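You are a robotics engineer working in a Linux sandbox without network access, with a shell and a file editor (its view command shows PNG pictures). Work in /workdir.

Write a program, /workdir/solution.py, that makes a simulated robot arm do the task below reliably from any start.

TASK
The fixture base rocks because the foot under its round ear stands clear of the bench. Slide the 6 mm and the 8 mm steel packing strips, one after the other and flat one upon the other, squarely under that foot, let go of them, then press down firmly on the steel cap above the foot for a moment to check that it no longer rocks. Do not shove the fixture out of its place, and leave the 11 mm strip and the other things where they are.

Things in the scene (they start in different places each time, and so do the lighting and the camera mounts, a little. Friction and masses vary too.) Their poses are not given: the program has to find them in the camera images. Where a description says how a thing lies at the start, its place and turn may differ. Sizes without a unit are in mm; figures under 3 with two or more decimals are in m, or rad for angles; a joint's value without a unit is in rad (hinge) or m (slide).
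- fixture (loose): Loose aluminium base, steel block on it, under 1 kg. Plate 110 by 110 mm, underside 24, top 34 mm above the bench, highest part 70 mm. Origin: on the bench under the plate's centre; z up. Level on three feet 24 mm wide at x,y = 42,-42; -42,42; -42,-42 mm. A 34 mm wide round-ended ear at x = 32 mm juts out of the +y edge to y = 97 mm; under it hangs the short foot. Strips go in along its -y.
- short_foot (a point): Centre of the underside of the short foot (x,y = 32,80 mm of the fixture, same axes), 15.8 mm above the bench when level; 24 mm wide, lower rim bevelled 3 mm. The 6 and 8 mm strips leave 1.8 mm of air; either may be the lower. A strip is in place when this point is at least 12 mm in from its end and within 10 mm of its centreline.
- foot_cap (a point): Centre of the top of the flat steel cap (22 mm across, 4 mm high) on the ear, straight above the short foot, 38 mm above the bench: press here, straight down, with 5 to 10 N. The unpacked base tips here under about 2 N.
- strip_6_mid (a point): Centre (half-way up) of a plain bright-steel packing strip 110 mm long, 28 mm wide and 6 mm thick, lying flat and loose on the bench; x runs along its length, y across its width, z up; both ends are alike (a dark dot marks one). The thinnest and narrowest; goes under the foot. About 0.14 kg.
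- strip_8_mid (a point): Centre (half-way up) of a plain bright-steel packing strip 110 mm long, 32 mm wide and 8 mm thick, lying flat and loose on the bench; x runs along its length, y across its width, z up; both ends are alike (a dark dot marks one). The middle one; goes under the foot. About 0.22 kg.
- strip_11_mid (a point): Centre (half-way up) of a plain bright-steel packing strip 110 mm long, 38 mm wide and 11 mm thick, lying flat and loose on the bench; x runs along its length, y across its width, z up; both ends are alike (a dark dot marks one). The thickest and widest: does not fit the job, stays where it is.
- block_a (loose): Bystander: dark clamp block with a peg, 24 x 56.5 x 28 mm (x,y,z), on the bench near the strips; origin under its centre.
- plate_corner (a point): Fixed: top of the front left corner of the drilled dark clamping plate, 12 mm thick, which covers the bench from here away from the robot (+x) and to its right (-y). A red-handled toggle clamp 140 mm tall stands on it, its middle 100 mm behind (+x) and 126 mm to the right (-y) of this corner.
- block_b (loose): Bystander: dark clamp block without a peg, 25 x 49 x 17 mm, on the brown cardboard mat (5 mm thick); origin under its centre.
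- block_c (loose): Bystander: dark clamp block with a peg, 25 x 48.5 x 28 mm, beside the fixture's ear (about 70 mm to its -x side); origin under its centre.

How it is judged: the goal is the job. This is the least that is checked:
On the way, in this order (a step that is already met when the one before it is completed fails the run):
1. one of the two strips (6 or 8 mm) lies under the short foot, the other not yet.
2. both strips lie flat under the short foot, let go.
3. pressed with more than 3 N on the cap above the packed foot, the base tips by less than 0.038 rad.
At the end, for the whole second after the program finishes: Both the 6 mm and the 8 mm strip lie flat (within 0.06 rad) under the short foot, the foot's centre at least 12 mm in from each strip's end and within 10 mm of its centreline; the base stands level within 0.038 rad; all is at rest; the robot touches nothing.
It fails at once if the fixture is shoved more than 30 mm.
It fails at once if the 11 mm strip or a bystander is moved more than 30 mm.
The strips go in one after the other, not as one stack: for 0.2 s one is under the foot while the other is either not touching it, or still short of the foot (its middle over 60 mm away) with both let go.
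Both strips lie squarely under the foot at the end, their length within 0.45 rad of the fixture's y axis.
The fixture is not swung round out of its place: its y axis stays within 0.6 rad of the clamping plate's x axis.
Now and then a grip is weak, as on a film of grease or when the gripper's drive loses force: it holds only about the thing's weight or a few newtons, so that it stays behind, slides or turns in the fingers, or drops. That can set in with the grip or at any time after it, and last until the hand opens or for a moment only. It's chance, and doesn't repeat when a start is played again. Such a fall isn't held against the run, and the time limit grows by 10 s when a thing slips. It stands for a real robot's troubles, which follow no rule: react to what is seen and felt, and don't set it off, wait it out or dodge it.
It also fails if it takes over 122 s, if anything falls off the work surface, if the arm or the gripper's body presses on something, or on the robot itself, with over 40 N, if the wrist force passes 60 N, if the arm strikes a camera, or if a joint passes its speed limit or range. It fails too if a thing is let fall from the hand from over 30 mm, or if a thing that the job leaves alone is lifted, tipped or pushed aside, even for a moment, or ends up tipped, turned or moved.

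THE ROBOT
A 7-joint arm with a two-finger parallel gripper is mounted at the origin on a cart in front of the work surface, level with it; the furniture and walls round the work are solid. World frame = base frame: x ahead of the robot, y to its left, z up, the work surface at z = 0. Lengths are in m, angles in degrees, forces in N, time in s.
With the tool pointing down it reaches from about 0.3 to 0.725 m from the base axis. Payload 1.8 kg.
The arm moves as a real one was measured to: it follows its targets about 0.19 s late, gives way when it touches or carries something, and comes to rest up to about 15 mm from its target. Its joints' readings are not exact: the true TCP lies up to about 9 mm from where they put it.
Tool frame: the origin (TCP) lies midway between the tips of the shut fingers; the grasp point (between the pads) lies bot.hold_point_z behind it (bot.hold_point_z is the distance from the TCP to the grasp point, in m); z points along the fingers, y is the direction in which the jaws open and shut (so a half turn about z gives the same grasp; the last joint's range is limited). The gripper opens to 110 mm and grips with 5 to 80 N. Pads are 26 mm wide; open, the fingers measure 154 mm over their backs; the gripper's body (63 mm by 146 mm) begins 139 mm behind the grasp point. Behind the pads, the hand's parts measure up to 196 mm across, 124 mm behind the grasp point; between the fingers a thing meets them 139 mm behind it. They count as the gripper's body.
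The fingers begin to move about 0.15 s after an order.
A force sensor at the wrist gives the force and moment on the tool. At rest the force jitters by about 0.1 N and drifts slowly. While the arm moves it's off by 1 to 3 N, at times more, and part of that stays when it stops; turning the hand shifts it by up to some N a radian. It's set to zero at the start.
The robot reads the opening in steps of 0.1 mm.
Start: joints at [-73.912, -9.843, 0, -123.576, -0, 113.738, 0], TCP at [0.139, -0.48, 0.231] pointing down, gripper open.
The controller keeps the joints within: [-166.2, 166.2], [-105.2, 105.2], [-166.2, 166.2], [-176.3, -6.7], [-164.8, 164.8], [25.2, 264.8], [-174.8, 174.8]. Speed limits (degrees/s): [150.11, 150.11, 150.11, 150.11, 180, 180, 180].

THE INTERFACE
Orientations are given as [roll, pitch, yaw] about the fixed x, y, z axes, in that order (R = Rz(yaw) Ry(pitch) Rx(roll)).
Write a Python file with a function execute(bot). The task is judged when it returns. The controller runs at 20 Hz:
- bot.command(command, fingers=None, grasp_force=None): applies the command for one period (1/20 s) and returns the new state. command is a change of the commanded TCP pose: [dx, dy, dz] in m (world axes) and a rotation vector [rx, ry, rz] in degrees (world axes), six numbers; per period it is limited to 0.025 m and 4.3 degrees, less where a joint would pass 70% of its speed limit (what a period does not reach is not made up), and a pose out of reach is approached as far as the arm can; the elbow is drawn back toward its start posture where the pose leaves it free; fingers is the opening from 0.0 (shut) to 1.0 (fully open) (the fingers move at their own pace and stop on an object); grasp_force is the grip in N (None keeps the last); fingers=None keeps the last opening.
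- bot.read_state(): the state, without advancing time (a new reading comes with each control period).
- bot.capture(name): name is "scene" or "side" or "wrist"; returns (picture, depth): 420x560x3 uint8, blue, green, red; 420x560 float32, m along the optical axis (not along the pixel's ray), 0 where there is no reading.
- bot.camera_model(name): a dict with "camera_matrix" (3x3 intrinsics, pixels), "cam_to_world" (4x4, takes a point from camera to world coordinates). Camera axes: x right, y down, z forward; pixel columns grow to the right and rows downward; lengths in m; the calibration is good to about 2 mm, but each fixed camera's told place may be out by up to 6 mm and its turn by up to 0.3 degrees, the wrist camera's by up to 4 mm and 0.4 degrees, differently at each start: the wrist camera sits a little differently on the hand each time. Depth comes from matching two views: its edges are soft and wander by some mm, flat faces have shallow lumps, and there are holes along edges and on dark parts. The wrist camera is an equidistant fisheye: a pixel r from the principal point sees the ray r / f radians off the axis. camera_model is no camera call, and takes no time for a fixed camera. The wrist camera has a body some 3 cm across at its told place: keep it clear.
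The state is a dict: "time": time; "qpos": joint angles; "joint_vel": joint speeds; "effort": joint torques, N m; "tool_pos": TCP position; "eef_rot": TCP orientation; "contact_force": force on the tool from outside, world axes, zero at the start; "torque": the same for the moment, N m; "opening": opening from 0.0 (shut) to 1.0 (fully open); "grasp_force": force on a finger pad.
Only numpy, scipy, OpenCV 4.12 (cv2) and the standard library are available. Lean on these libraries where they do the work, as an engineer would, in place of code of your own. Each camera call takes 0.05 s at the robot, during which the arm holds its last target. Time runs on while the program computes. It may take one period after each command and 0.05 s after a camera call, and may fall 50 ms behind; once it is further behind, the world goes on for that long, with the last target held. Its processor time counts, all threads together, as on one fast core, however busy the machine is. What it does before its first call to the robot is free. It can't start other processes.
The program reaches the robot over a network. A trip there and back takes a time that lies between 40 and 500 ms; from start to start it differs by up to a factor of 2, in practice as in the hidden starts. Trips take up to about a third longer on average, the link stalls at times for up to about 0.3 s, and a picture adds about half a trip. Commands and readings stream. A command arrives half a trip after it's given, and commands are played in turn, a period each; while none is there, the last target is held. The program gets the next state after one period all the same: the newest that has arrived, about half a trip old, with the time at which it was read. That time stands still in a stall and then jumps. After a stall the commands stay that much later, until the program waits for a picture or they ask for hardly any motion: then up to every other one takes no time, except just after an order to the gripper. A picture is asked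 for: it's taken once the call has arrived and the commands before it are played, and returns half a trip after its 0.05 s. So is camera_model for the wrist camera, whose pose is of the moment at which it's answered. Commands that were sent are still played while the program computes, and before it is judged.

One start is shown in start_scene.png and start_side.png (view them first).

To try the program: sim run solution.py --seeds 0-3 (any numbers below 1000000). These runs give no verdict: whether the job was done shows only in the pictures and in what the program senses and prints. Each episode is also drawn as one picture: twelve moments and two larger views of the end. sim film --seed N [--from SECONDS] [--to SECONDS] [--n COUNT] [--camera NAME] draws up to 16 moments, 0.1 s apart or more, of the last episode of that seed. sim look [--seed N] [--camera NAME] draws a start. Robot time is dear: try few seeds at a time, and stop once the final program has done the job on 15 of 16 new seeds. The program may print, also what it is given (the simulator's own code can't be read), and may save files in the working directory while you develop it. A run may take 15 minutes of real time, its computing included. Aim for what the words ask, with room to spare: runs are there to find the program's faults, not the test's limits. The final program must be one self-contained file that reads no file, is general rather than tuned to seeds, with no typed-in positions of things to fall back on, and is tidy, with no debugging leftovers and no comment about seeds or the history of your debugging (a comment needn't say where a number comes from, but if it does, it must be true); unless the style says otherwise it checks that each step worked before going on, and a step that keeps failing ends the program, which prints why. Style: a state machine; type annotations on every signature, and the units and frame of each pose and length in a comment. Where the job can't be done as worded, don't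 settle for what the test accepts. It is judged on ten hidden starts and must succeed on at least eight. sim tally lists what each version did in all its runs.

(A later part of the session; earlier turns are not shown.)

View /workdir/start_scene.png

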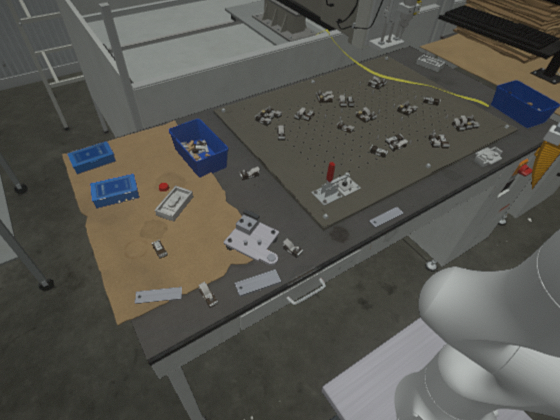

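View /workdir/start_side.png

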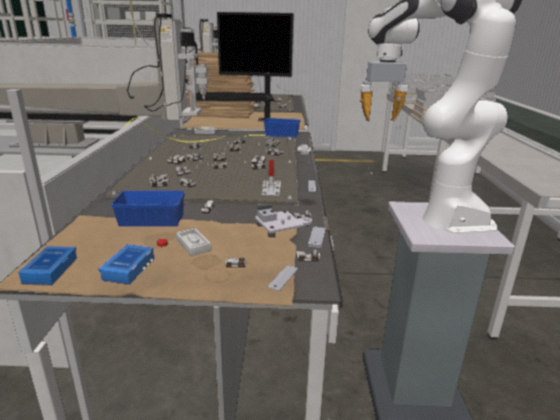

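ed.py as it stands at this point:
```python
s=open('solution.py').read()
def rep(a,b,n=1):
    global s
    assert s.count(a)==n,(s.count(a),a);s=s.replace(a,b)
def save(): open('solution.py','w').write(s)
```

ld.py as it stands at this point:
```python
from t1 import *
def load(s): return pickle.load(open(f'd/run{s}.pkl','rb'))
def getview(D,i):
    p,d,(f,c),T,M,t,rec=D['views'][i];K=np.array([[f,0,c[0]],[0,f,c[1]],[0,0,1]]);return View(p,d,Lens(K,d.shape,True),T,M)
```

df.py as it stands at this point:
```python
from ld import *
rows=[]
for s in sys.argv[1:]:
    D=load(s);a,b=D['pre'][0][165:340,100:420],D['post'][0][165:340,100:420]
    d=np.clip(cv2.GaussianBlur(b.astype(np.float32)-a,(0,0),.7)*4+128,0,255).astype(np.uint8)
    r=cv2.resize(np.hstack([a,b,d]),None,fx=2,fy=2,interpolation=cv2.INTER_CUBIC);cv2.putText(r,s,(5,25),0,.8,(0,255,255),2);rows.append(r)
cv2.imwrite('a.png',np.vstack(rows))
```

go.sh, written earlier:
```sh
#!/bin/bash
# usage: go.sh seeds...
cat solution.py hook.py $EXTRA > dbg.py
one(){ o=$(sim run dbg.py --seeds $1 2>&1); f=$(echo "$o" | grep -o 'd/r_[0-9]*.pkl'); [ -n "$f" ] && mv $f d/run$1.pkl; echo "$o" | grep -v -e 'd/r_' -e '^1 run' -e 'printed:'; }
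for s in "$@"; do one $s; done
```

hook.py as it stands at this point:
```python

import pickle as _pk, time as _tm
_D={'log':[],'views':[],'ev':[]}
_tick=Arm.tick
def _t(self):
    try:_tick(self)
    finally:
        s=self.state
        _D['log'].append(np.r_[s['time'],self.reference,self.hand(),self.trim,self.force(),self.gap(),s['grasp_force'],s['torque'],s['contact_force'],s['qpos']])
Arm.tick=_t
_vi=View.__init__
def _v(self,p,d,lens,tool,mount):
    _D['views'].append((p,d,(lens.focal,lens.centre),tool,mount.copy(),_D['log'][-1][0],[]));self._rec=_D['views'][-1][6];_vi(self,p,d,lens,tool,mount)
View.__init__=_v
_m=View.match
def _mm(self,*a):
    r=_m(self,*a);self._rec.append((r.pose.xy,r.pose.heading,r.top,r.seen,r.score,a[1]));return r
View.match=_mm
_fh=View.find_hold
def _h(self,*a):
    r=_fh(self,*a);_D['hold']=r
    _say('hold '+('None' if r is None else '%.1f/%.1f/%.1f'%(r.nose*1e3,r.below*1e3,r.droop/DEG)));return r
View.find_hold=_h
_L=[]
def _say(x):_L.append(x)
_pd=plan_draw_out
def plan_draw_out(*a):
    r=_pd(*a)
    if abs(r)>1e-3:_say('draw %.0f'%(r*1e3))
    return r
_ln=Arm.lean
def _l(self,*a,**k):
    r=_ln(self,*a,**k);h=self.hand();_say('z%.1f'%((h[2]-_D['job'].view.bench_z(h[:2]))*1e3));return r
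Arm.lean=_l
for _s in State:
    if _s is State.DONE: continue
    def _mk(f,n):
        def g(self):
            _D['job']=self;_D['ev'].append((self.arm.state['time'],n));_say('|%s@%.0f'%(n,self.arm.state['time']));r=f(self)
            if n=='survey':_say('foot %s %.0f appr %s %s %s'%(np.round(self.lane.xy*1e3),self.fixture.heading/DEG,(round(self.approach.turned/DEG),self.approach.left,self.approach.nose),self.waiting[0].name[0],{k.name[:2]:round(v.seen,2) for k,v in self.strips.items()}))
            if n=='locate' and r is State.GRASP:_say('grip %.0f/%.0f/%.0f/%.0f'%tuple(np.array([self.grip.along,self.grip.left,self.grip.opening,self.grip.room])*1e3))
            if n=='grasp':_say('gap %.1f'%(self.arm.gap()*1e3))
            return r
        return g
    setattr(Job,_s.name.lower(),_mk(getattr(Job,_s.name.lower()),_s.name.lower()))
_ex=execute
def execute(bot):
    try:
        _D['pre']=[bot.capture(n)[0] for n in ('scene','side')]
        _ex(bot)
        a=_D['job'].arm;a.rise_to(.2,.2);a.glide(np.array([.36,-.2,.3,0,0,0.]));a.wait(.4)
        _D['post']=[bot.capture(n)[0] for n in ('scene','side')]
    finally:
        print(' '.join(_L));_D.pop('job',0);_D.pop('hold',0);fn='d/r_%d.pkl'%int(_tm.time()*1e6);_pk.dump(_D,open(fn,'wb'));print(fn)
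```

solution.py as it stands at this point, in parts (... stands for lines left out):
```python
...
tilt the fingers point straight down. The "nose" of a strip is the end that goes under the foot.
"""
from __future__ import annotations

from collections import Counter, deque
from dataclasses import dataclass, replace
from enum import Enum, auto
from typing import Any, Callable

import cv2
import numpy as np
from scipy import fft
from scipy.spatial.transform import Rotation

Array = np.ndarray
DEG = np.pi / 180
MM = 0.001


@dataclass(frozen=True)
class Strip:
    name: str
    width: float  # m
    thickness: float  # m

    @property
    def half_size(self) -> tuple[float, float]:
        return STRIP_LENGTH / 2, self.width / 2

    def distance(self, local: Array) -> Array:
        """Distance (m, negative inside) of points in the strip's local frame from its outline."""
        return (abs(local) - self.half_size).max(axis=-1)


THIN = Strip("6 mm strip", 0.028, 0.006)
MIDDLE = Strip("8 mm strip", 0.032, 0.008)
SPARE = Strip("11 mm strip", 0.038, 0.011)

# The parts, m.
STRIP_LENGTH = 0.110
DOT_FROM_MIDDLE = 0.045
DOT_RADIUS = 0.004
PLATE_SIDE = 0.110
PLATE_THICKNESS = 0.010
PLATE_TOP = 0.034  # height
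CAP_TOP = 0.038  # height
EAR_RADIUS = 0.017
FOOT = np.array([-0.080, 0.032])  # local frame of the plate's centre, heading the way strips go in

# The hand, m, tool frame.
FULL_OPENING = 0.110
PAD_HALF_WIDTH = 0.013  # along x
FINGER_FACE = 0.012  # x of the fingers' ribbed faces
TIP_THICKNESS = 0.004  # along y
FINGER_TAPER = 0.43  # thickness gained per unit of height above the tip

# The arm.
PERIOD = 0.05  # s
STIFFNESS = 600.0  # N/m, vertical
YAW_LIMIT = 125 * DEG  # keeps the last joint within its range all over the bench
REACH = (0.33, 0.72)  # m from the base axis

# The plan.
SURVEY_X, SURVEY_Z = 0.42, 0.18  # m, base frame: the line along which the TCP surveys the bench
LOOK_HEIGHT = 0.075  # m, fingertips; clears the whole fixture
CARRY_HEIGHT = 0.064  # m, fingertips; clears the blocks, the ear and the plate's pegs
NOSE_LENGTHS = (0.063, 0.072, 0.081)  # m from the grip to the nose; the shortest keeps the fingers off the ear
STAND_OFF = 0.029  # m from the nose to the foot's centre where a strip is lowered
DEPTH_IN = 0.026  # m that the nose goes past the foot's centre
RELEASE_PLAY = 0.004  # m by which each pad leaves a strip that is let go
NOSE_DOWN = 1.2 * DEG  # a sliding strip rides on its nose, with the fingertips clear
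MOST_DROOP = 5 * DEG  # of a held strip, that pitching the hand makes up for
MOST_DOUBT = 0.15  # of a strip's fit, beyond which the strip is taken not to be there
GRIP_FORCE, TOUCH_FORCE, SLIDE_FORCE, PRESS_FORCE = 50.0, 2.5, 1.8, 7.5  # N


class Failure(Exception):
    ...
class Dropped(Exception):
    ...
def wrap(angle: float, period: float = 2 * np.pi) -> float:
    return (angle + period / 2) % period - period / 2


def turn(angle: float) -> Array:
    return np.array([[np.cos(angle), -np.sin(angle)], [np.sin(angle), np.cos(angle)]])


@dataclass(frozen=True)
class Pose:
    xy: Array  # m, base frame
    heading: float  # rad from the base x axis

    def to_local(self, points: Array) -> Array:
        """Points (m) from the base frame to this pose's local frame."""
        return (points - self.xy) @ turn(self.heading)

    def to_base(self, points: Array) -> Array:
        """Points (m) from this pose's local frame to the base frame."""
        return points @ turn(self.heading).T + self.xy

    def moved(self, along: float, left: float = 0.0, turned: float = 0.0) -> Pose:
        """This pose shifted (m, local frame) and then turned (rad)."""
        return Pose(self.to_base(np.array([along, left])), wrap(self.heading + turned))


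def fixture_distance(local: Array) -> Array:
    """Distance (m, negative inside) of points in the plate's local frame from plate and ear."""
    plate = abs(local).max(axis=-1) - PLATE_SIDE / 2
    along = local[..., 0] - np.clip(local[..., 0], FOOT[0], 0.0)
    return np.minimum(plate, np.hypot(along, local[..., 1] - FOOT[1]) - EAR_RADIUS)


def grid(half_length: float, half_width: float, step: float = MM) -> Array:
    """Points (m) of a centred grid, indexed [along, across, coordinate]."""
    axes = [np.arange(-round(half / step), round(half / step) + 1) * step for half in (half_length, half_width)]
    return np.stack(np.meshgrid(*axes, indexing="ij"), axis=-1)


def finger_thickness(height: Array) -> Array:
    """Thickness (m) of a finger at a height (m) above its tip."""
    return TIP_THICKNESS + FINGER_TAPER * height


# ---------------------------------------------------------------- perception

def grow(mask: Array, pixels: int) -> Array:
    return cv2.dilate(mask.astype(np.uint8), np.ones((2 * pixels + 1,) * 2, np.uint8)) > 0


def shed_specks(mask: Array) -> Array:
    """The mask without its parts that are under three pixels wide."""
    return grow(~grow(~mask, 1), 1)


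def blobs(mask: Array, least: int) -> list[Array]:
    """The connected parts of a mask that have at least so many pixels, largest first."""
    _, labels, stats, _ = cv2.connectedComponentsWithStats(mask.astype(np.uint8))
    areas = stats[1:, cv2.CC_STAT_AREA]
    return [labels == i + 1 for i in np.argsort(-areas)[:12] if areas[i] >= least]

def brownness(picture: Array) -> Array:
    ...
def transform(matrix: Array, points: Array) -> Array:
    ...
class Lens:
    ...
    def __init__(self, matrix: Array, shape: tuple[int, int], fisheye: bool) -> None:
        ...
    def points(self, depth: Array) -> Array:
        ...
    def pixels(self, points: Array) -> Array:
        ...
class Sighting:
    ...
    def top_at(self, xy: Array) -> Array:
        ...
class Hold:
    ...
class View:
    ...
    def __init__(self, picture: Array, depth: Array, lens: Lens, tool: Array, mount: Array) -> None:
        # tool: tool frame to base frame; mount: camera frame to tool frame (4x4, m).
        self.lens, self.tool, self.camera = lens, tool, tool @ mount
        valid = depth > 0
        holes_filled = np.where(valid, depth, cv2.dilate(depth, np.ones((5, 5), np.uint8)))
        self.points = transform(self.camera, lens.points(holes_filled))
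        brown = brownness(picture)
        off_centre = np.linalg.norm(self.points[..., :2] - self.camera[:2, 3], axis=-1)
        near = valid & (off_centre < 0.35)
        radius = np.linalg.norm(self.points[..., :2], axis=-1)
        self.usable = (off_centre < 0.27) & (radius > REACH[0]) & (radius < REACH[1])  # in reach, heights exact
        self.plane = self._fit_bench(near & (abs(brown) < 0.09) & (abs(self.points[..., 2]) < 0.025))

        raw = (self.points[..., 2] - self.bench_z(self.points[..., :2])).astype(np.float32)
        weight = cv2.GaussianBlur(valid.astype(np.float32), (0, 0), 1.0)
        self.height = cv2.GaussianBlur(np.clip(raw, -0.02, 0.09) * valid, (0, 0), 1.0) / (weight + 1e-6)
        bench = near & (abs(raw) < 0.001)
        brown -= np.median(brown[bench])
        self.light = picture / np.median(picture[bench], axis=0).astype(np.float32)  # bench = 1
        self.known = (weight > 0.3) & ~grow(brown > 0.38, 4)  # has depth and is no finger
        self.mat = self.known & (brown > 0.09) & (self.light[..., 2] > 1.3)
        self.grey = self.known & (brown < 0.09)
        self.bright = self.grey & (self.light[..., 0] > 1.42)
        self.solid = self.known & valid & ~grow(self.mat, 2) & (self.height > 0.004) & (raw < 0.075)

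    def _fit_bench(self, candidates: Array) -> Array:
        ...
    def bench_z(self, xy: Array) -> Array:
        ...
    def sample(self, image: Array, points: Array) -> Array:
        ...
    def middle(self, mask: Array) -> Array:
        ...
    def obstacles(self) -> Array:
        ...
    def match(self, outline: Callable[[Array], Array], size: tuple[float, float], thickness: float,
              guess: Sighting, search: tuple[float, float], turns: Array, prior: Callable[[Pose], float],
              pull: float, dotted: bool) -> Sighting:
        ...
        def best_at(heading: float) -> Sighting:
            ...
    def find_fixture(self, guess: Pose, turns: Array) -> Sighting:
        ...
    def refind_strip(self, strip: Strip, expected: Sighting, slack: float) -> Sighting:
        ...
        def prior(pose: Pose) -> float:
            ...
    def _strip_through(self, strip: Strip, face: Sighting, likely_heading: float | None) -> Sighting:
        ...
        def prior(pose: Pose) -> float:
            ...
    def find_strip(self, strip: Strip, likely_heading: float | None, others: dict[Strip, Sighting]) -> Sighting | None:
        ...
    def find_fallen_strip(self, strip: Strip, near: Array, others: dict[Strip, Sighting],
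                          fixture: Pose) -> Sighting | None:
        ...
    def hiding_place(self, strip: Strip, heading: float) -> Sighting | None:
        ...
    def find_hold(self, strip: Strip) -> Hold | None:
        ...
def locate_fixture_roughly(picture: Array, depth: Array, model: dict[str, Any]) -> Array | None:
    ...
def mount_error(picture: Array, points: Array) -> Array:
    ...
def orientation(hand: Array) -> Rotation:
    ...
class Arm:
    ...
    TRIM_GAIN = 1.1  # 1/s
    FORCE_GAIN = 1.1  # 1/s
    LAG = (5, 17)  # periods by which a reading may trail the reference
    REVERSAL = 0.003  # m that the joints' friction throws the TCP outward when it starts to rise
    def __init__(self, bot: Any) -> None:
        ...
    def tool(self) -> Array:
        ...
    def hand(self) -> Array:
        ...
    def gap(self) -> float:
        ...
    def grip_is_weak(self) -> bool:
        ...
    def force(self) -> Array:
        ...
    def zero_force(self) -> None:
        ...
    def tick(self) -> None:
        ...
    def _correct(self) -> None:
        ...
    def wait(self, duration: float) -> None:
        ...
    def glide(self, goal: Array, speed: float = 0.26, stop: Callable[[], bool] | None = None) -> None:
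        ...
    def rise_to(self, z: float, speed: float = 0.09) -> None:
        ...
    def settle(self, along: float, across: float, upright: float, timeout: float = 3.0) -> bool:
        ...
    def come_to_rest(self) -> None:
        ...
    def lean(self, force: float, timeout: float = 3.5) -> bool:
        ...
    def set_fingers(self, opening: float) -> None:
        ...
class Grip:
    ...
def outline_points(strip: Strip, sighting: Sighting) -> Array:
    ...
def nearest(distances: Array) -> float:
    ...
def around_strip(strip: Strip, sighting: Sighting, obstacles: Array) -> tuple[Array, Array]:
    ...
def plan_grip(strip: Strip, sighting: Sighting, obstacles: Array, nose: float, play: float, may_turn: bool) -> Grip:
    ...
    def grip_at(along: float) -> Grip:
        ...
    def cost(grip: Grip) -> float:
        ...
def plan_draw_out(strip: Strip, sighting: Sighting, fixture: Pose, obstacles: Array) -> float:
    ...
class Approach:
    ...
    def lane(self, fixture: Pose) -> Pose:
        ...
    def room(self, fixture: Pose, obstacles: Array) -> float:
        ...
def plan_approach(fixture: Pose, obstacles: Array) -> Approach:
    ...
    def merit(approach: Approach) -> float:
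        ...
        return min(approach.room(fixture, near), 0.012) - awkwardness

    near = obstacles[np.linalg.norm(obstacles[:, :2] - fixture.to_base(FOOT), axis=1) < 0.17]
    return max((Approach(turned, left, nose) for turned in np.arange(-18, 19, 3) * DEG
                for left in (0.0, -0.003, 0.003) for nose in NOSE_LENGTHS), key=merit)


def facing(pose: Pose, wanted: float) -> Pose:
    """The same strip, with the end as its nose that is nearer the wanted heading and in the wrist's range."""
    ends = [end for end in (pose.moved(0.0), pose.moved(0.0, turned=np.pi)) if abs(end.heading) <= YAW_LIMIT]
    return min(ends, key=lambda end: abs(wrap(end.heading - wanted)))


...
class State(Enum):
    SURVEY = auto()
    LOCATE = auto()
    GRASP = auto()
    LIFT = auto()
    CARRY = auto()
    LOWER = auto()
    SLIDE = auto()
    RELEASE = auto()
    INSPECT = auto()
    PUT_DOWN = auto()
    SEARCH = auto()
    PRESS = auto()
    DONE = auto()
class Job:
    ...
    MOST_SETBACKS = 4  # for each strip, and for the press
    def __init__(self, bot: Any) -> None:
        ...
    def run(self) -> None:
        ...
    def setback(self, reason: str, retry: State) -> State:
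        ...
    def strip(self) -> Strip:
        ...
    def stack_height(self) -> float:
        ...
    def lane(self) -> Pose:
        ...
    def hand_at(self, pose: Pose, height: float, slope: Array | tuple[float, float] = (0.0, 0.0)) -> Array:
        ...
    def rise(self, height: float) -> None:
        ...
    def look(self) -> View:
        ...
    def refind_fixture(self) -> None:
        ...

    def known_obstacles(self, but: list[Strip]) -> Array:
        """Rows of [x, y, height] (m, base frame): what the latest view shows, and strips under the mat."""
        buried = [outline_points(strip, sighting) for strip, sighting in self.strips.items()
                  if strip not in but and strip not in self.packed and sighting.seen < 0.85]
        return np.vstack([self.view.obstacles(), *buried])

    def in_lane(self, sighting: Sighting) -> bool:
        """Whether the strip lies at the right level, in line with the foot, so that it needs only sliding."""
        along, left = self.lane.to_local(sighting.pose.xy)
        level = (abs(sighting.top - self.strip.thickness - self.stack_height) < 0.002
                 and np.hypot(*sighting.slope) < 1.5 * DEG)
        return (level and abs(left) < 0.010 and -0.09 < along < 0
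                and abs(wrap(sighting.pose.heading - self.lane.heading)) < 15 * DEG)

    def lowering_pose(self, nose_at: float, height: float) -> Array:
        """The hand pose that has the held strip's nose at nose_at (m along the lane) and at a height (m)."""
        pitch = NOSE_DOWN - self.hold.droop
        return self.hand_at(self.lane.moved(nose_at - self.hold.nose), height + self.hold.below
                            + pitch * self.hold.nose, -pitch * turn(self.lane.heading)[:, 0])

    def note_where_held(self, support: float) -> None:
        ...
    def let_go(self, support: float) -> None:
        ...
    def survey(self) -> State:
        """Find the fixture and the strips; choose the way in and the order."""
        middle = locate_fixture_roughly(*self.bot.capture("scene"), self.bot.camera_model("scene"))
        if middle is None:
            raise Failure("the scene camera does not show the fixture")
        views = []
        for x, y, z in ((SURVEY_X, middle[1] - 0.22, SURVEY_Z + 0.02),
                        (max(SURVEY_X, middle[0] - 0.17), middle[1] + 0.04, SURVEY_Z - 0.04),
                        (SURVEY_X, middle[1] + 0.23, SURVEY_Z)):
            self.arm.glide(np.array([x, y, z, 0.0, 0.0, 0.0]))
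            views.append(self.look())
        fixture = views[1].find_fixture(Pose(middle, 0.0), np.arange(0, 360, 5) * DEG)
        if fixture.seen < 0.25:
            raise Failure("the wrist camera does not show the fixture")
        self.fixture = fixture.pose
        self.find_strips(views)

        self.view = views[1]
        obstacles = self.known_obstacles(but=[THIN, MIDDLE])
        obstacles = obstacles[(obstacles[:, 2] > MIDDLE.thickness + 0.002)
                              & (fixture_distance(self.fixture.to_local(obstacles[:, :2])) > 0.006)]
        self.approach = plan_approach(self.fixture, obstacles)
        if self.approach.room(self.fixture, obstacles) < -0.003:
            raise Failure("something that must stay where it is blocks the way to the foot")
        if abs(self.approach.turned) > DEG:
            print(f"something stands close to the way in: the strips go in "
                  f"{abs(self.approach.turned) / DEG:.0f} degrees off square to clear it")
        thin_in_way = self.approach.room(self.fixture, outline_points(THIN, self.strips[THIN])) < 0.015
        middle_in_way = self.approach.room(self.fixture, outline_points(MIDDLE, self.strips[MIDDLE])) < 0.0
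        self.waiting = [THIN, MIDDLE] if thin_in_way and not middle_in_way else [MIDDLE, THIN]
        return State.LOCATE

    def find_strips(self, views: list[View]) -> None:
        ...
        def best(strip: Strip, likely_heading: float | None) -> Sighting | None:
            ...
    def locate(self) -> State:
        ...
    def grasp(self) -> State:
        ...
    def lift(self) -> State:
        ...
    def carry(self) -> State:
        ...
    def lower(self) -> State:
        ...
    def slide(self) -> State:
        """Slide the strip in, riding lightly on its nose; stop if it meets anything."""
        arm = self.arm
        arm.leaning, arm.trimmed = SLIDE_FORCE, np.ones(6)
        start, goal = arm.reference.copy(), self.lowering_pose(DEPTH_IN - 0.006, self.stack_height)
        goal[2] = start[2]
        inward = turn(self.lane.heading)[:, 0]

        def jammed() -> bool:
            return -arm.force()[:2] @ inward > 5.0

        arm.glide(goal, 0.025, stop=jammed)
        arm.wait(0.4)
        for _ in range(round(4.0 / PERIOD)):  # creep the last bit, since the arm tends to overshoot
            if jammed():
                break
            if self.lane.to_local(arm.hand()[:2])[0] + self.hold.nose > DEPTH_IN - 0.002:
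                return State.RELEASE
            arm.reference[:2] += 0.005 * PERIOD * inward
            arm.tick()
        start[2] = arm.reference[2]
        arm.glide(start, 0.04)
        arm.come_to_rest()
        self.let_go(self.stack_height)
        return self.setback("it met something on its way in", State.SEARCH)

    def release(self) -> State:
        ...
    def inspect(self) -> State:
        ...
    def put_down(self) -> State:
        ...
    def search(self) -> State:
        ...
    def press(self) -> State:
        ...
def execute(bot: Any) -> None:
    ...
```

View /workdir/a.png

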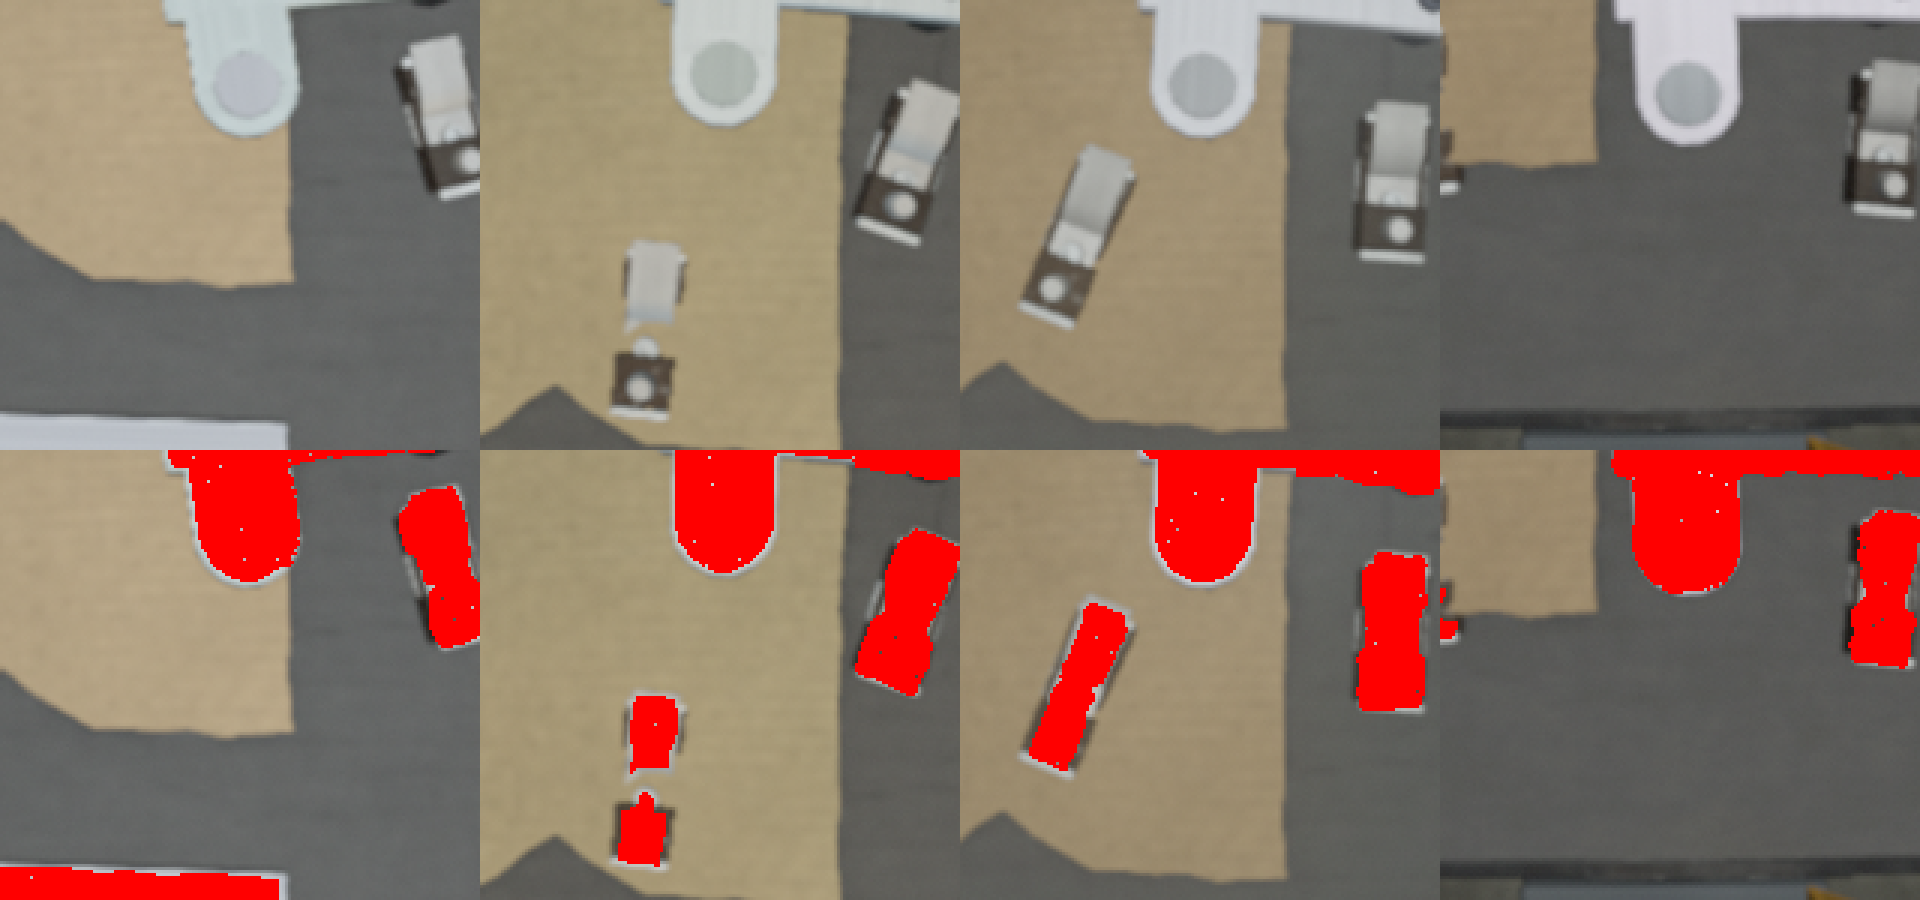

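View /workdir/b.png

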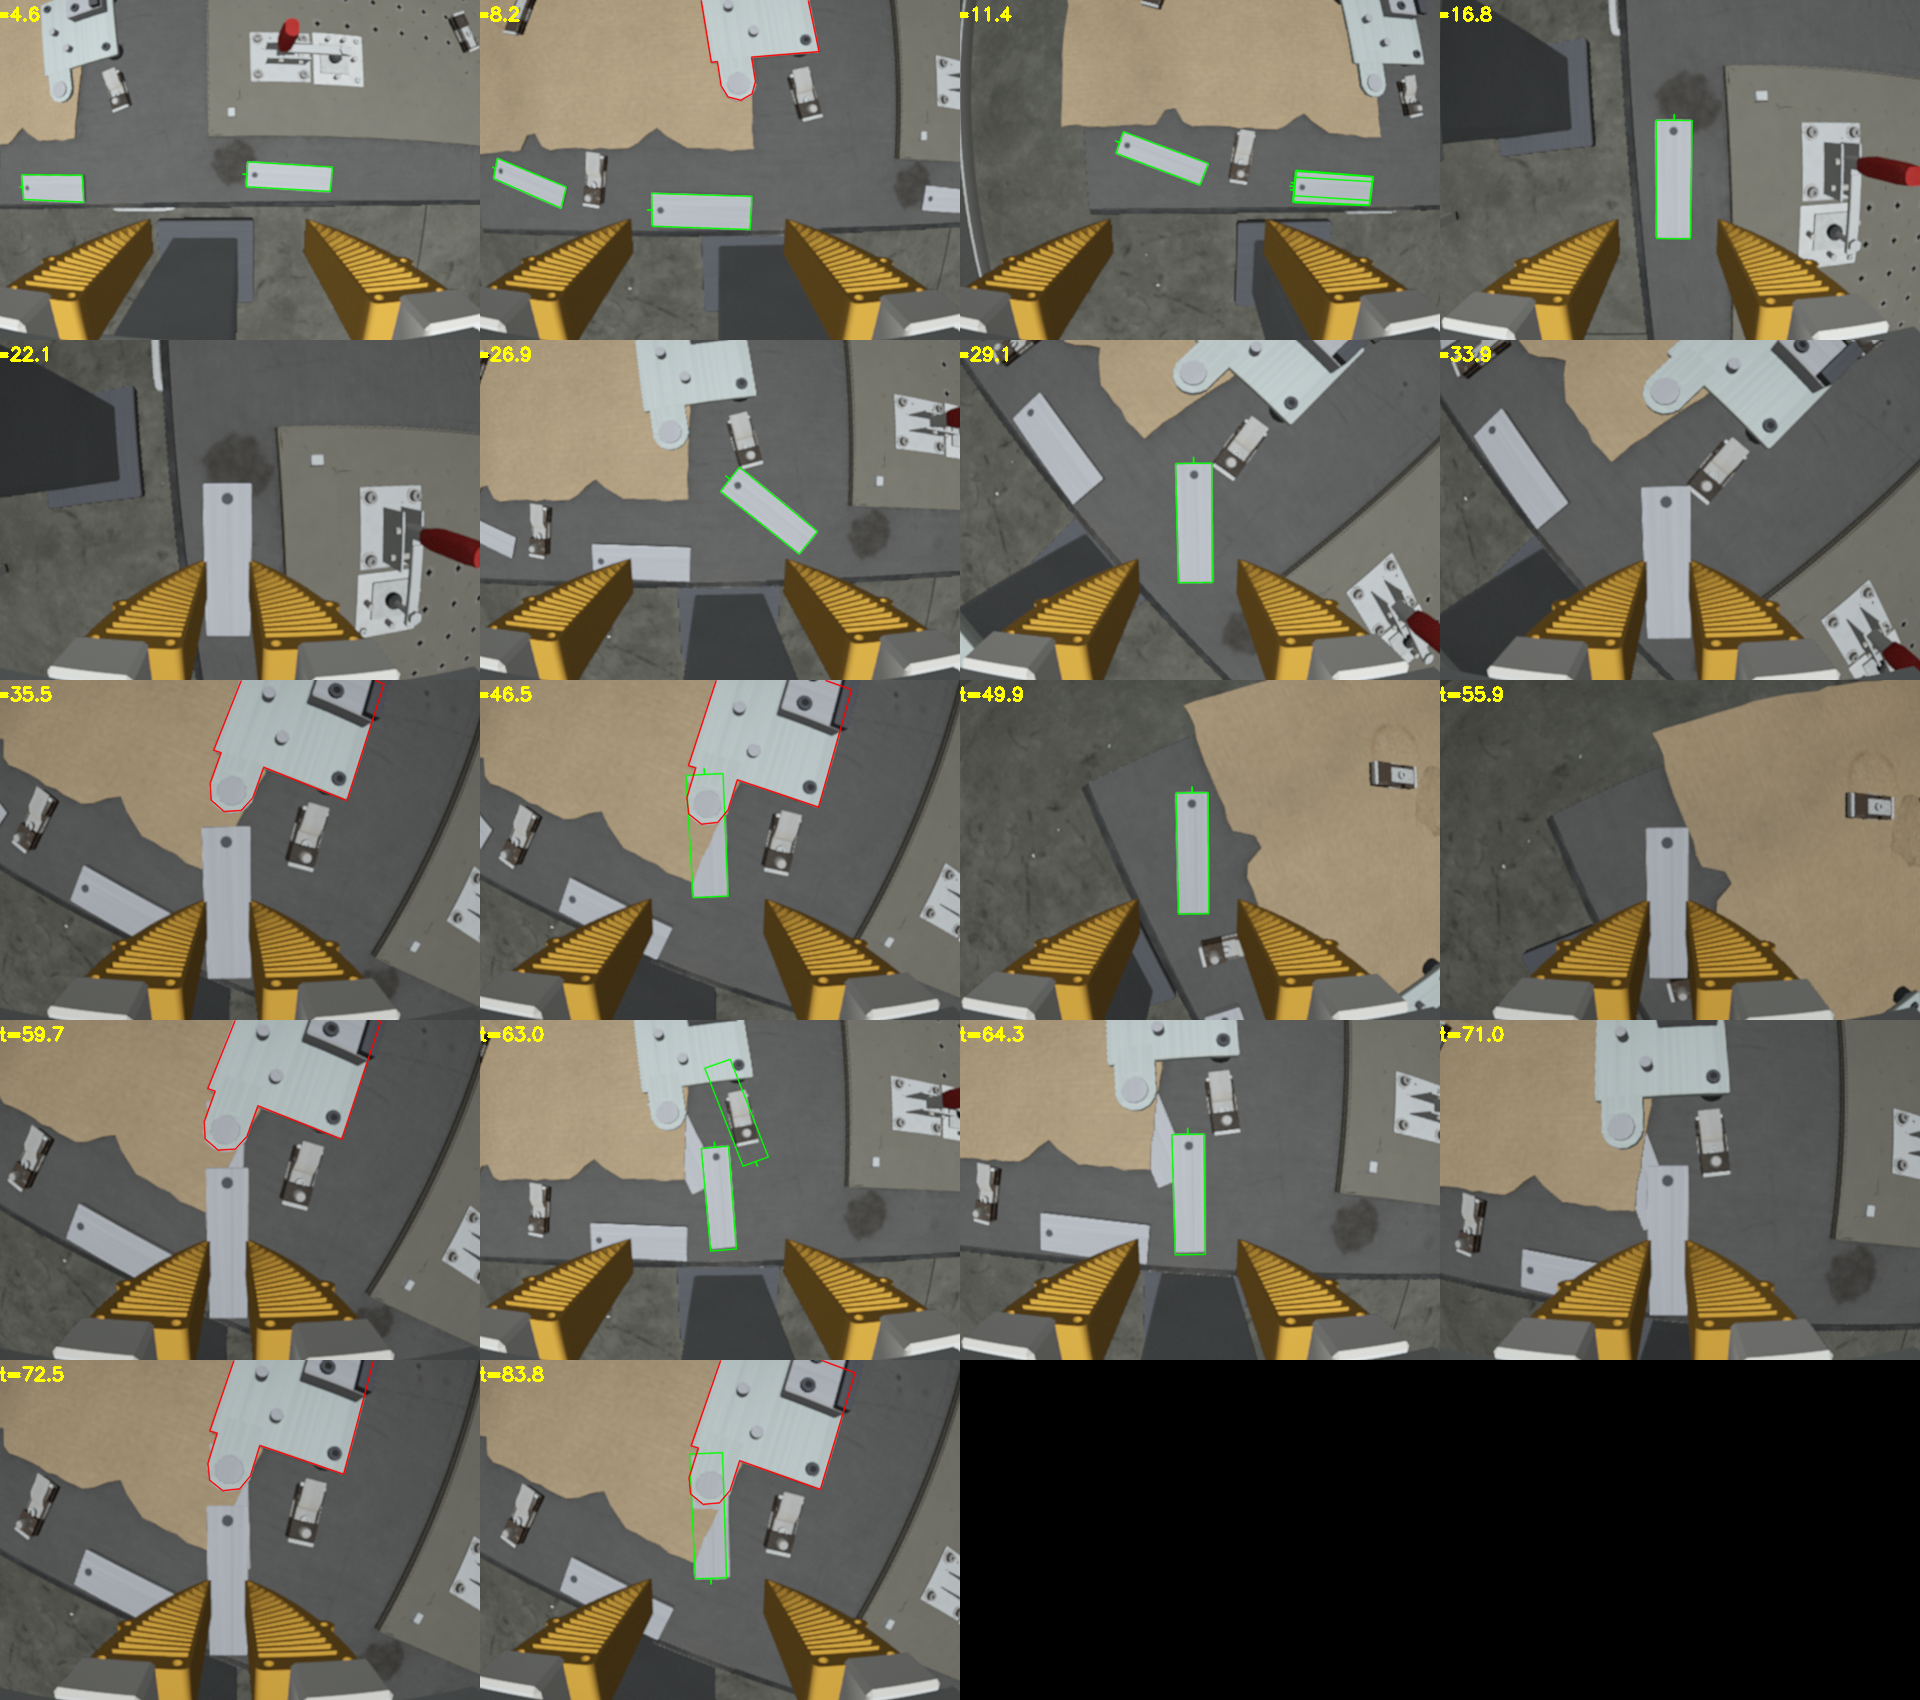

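```bash
cd /workdir; python3 - <<'E'
from ed import *
import ed
def between(a,b,new):
    i=ed.s.index(a);j=ed.s.index(b,i);ed.s=ed.s[:i]+new+ed.s[j:]
between("@dataclass(frozen=True)\nclass Approach","def facing(",'''@dataclass(frozen=True)
class Approach:
    """How the strips are brought to the foot: the nose runs along a straight lane, the tail may swing in."""
    turned: float = 0.0  # rad of the lane from the fixture's axis
    left: float = 0.0  # m of the lane from the foot's centre
    nose: float = NOSE_LENGTHS[0]  # m from the grip to the nose
    swing: float = 0.0  # rad of the strip from the lane where it is lowered

    def lane(self, fixture: Pose) -> Pose:
        """The lane (base frame), with its origin abreast of the foot's centre."""
        return fixture.moved(*FOOT, self.turned).moved(0.0, self.left)

    def nose_pose(self, fixture: Pose, nose_at: float) -> Pose:
        """The strip's nose and heading (base frame) when the nose is at nose_at (m along the lane)."""
        swing = np.interp(nose_at, [-STAND_OFF, DEPTH_IN - CREEP], [self.swing, 0.0])
        return self.lane(fixture).moved(nose_at, turned=swing)

    def room(self, fixture: Pose, obstacles: Array) -> float:
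        """Free space (m) round what the strip and the fingers sweep on the way in."""
        fingers = finger_thickness(obstacles[:, 2])
        room = np.ones(len(obstacles))
        for nose_at in np.linspace(-STAND_OFF, DEPTH_IN, 5):
            along, left = self.nose_pose(fixture, nose_at).to_local(obstacles[:, :2]).T
            beside = abs(left) - MIDDLE.width / 2
            from_strip = np.maximum(beside, abs(along + STRIP_LENGTH / 2) - STRIP_LENGTH / 2)
            from_fingers = np.maximum(beside - fingers - RELEASE_PLAY * (nose_at == DEPTH_IN),
                                      abs(along + self.nose) - PAD_HALF_WIDTH - 0.003)
            room = np.minimum(room, np.minimum(from_strip, from_fingers))
        return nearest(room)


def plan_approach(fixture: Pose, obstacles: Array) -> Approach:
    """The approach that ends squarest while it has room to spare, or else the one with the most room."""
    def merit(approach: Approach) -> float:
        room = approach.room(fixture, near)
        awkwardness = (0.03 * abs(approach.turned) + 0.006 * abs(approach.swing) + 0.5 * abs(approach.left)
                       + 0.12 * approach.nose)
        return min(room, 0.012) + 3 * min(room - 0.006, 0.0) - awkwardness

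    if Approach().room(fixture, obstacles) > 0.012:
        return Approach()
    along, left = Approach().lane(fixture).to_local(obstacles[:, :2]).T
    near = obstacles[(abs(along + 0.06) < 0.11) & (abs(left) < 0.10)][::2]
    options = product(np.arange(-18, 19, 6) * DEG, (0.0, -0.003, 0.003), NOSE_LENGTHS, np.arange(-24, 25, 8) * DEG)
    return max((Approach(*option) for option in options if abs(option[0] + option[3]) < 31 * DEG), key=merit)


''')
rep("from typing import","from itertools import product\nfrom typing import")
rep("RELEASE_PLAY = 0.004","CREEP = 0.006  # m at the end of the slide that are taken slowly, since the arm tends to overshoot\nRELEASE_PLAY = 0.004")
rep("self.lowering_pose(DEPTH_IN - 0.006,","self.lowering_pose(DEPTH_IN - CREEP,")
rep(":  # creep the last bit, since the arm tends to overshoot",":")
rep("""        return self.hand_at(self.lane.moved(nose_at - self.hold.nose), height + self.hold.below
                            + pitch * self.hold.nose, -pitch * turn(self.lane.heading)[:, 0])""","""        grip = self.approach.nose_pose(self.fixture, nose_at).moved(-self.hold.nose)
        return self.hand_at(grip, height + self.hold.below + pitch * self.hold.nose, -pitch * turn(grip.heading)[:, 0])""")
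rep("""        self.solid = self.known & valid & ~grow(self.mat, 2) & (self.height > 0.004) & (raw < 0.075)
""","""        raised = self.known & valid & ~self.mat & (self.height > 0.004) & (raw < 0.075)
        inner = raised & ~grow(self.mat, 2)  # the mat's height smears past its edge
        self.solid = inner | (raised & grow(inner & (self.height > 0.014), 2))
""")
between("        self.view = views[1]\n","        if self.approach.room(","""        self.view = views[1]
        obstacles = self.fixed_obstacles()
        self.approach = plan_approach(self.fixture, obstacles)
""")
rep("""    def in_lane(self""",'''    def fixed_obstacles(self) -> Array:
        """Rows of [x, y, height] (m, base frame) for what is to stay where it is, the fixture aside."""
        obstacles = self.known_obstacles(but=[THIN, MIDDLE])
        xy, height = obstacles[:, :2], obstacles[:, 2]
        keep = fixture_distance(self.fixture.to_local(xy)) > 0.006
        for strip in (THIN, MIDDLE):
            keep &= (strip.distance(self.strips[strip].pose.to_local(xy)) > 0.015) | (height > strip.thickness + 0.002)
        return obstacles[keep]

    def in_lane(self''')
rep("if self.approach.room(self.fixture, obstacles) < -0.003:","if self.approach.room(self.fixture, obstacles) < -0.005:")
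rep("""f"something stands close to the way in: the strips go in \"""","""f"something stands close to the foot: the strips will lie \"""")
save()
E
sed -i "s/self.approach.left,self.approach.nose)/self.approach.left,self.approach.nose,round(self.approach.swing\/DEG))/" hook.py
python3 - <<'E'
from ld import *
import time
for s in (0,1,21,148,151,109,140,104,103,153,35,146,157,110,114,125):
    D=load(s);vs=[getview(D,i) for i in range(3)]
    j=Job.__new__(Job);j.strips={};j.packed=[];j.find_strips(vs);xy,h=D['views'][1][6][0][:2];j.fixture=F=Pose(xy,h);j.view=vs[1]
    o=j.fixed_obstacles()
    t=time.time();a=plan_approach(F,o);print(s,round(a.turned/DEG),a.left,a.nose,round(a.swing/DEG),'room %.1f square %.1f thin %.0f'%(a.room(F,o)*1e3,Approach().room(F,o)*1e3,a.room(F,outline_points(THIN,j.strips[THIN]))*1e3),'%.2f'%(time.time()-t),[round(g.seen,2) for g in j.strips.values()])
E
```

```text
0 0 0.003 0.063 0 room -7.8 square -10.8 thin 92 0.28 [0.98, 0.95, 0.96]
1 -18 0.003 0.063 0 room -12.6 square -14.3 thin 68 0.24 [0.96, 0.95, 0.17]
21 0 0.0 0.063 0 room 7.3 square 7.3 thin 136 0.21 [0.96, 0.63, 0.31]
148 0 0.0 0.063 0 room 23.1 square 23.1 thin 21 0.01 [0.96, 0.96, 0.45]
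151 0 0.0 0.063 0 room 24.9 square 24.9 thin 22 0.02 [0.96, 0.96, 0.47]
109 0 0.003 0.063 0 room 10.4 square 7.4 thin -16 0.29 [0.98, 0.97, 0.55]
140 0 0.0 0.063 0 room 29.6 square 29.6 thin -16 0.02 [0.97, 0.97, 0.0]
104 18 0.0 0.081 0 room 7.9 square -7.6 thin 273 0.28 [0.98, 0.95, 0.95]
103 0 0.0 0.063 0 room 7.2 square 7.2 thin -5 0.26 [0.96, 0.96, 0.25]
153 0 0.0 0.063 0 room 7.5 square 7.5 thin 255 0.23 [0.87, 0.96, 0.98]
35 -18 0.003 0.063 0 room -4.0 square -14.2 thin 20 0.21 [0.96, 0.96, 0.05]
146 0 0.003 0.063 0 room 10.0 square 7.0 thin 120 0.23 [0.97, 0.97, 0.94]
157 18 0.0 0.063 0 room 1.3 square -12.8 thin 148 0.27 [0.96, 0.98, 0.96]
110 0 0.0 0.063 0 room 31.7 square 31.7 thin 155 0.01 [0.97, 0.93, 0.35]
114 0 0.0 0.063 0 room 17.8 square 17.8 thin 23 0.01 [0.98, 0.96, 0.95]
125 0 -0.003 0.063 24 room 11.2 square -13.9 thin 191 0.32 [0.97, 0.96, 0.97]
```

```bash
cd /workdir; python3 - <<'E'
from ld import *
for s in (0,1,21,35):
    D=load(s);vs=[getview(D,i) for i in range(3)]
    j=Job.__new__(Job);j.strips={};j.packed=[];j.find_strips(vs);xy,h=D['views'][1][6][0][:2];j.fixture=F=Pose(xy,h);j.view=vs[1]
    o=j.fixed_obstacles();l=Approach().lane(F).to_local(o[:,:2]);k=(abs(l[:,1])<.03)&(l[:,0]>-.15)&(l[:,0]<.03)
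    print(s,k.sum(),np.c_[l[k],o[k]][::max(1,k.sum()//6)]*1e3)
E
```

```text
0 10 [[ 12.8 -24.2 494.3  89.7   4.5]
 [ 11.9 -23.6 493.2  89.8   4.6]
 [ -5.1 -22.8 478.2  81.7   5.5]
 [ -7.5 -22.6 476.1  80.6   6.2]
 [-14.1 -18.8 468.4  80.5   6.7]
 [-15.4 -18.6 467.2  80.    4.1]
 [-22.9  -5.2 453.9  87.6   4.8]
 [-22.9  -3.5 453.   89.    6. ]
 [-23.3  -2.  451.9  90.2   5.3]
 [-23.    0.5 450.8  92.4   4.7]]
1 35 [[ -9.9 -20.9 444.3  32.5   6.6]
 [-15.5 -17.4 438.3  35.1   8.6]
 [-19.7 -13.  433.4  38.7  10.6]
 [-21.4  -9.4 431.1  41.9  10.7]
 [-22.5   8.  427.1  59.    5.2]
 [-24.6   4.8 425.7  55.5   4.3]
 [-25.   -0.7 426.1  50.    6. ]]
21 7 [[ 13.2 -23.5 634.6  48.7   4.1]
 [ 12.2 -23.4 633.6  48.7   4.1]
 [ 11.  -23.2 632.4  48.7   4.3]
 [  5.5 -23.6 627.   47.4   4.7]
 [  4.2 -23.3 625.7  47.6   4.7]
 [  3.1 -23.2 624.6  47.6   4.8]
 [  2.1 -23.1 623.6  47.5   5. ]]
35 18 [[ 19.  -23.8 495.   78.9   6.5]
 [-16.1 -17.7 459.7  74.5   4.9]
 [-19.8 -11.7 454.3  79.1   7.6]
 [-22.4  -7.7 450.7  82.2   5.6]
 [-23.4  -3.8 448.6  85.6   7.1]
 [-23.5   0.7 447.2  89.8   5.5]]
```

```bash
cd /workdir; python3 - <<'E'
from ed import *
rep("keep = fixture_distance(self.fixture.to_local(xy)) > 0.006\n","keep = fixture_distance(self.fixture.to_local(xy)) > 0.012  # its edges smear by some mm\n")
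save()
E
python3 - <<'E'
from ld import *
for s in (0,1,21,148,151,109,140,104,103,153,35,146,157,110,114,125):
    D=load(s);vs=[getview(D,i) for i in range(3)]
    j=Job.__new__(Job);j.strips={};j.packed=[];j.find_strips(vs);xy,h=D['views'][1][6][0][:2];j.fixture=F=Pose(xy,h);j.view=vs[1]
    o=j.fixed_obstacles()
    a=plan_approach(F,o);print(s,round(a.turned/DEG),a.left,a.nose,round(a.swing/DEG),'room %.1f square %.1f'%(a.room(F,o)*1e3,Approach().room(F,o)*1e3))
E
./go.sh 125 157; python3 df.py 125 157
```

View /workdir/a.png

```text
0 0 0.0 0.063 0 room 19.5 square 19.5
1 0 0.0 0.063 0 room 28.9 square 28.9
21 0 0.0 0.063 0 room 23.5 square 23.5
148 0 0.0 0.063 0 room 23.1 square 23.1
151 0 0.0 0.063 0 room 24.9 square 24.9
109 0 0.0 0.063 0 room 28.3 square 28.3
140 0 0.0 0.063 0 room 29.6 square 29.6
104 18 0.0 0.081 0 room 7.9 square -7.6
103 0 0.0 0.063 0 room 25.1 square 25.1
153 0 0.0 0.063 0 room 23.5 square 23.5
35 0 0.0 0.063 0 room 21.9 square 21.9
146 0 0.0 0.063 0 room 31.0 square 31.0
157 18 0.0 0.063 0 room 1.3 square -12.8
110 0 0.0 0.063 0 room 31.7 square 31.7
114 0 0.0 0.063 0 room 18.1 square 18.1
125 0 0.0 0.063 24 room 8.7 square -13.9
seed 125: ran (72.54 s, 1.87 s of it while the program computed)
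  peaks (forces smoothed over 0.04 s; joint_speed as a share of its limit): {'wrist_N': 8.01, 'joint_speed': 0.57}
    something stands close to the foot: the strips will lie 6 degrees off square to clear it
    8 mm strip: 25 mm in, 2 mm off centre, 7 degrees off square, 16% in sight
    6 mm strip: 25 mm in, 1 mm off centre, 6 degrees off square, 23% in sight
    pressed with 7.5 N; the cap stood 2.3 mm below its level height
    done: the foot is packed and the base stands firm
    |survey@1 foot [561.  93.] 8 appr (6, 0.0, 0.063, 16) 8 {'11': 0.97, '8 ': 0.96, '6 ': 0.96} |locate@12 grip -8/0/50/28 |grasp@17 z-1.3 gap 28.9 |lift@21 hold 65.5/0.2/0.1 |carry@23 hold 65.5/0.2/0.1 |lower@26 z0.7 |slide@31 |release@34 |inspect@36 |locate@37 grip -8/0/46/292 |grasp@41 z0.1 gap 24.6 |lift@45 hold 63.0/-0.1/0.0 |carry@46 hold 63.0/-0.1/0.0 |lower@50 z8.4 |slide@55 |release@57 |inspect@59 |press@60 z35.8
seed 125 drawn, picture: /workdir/pics/film_36_125.png
seed 157: ran (73.83 s, 1.56 s of it while the program computed)
  peaks (forces smoothed over 0.04 s; joint_speed as a share of its limit): {'wrist_N': 7.61, 'joint_speed': 0.59}
    something stands close to the foot: the strips will lie 18 degrees off square to clear it
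    8 mm strip: 29 mm in, 1 mm off centre, 19 degrees off square, 29% in sight
    6 mm strip: 27 mm in, 2 mm off centre, 18 degrees off square, 53% in sight
    pressed with 7.5 N; the cap stood 2.0 mm below its level height
    done: the foot is packed and the base stands firm
    |survey@1 foot [624. 117.] 0 appr (18, 0.0, 0.063, 0) 8 {'11': 0.97, '8 ': 0.99, '6 ': 0.96} |locate@12 grip -8/0/50/37 |grasp@16 z-0.3 gap 28.9 |lift@23 hold 66.0/0.4/0.1 |carry@25 hold 66.0/0.3/0.0 |lower@29 z1.4 |slide@33 |release@36 |inspect@37 |locate@39 grip -8/0/46/1000 |grasp@41 z-0.3 gap 24.6 |lift@45 hold 61.5/0.7/0.3 |carry@47 hold 61.0/0.7/0.3 |lower@49 z8.6 |slide@54 |release@58 |inspect@59 |press@61 z36.2
seed 157 drawn, picture: /workdir/pics/film_37_157.png
```

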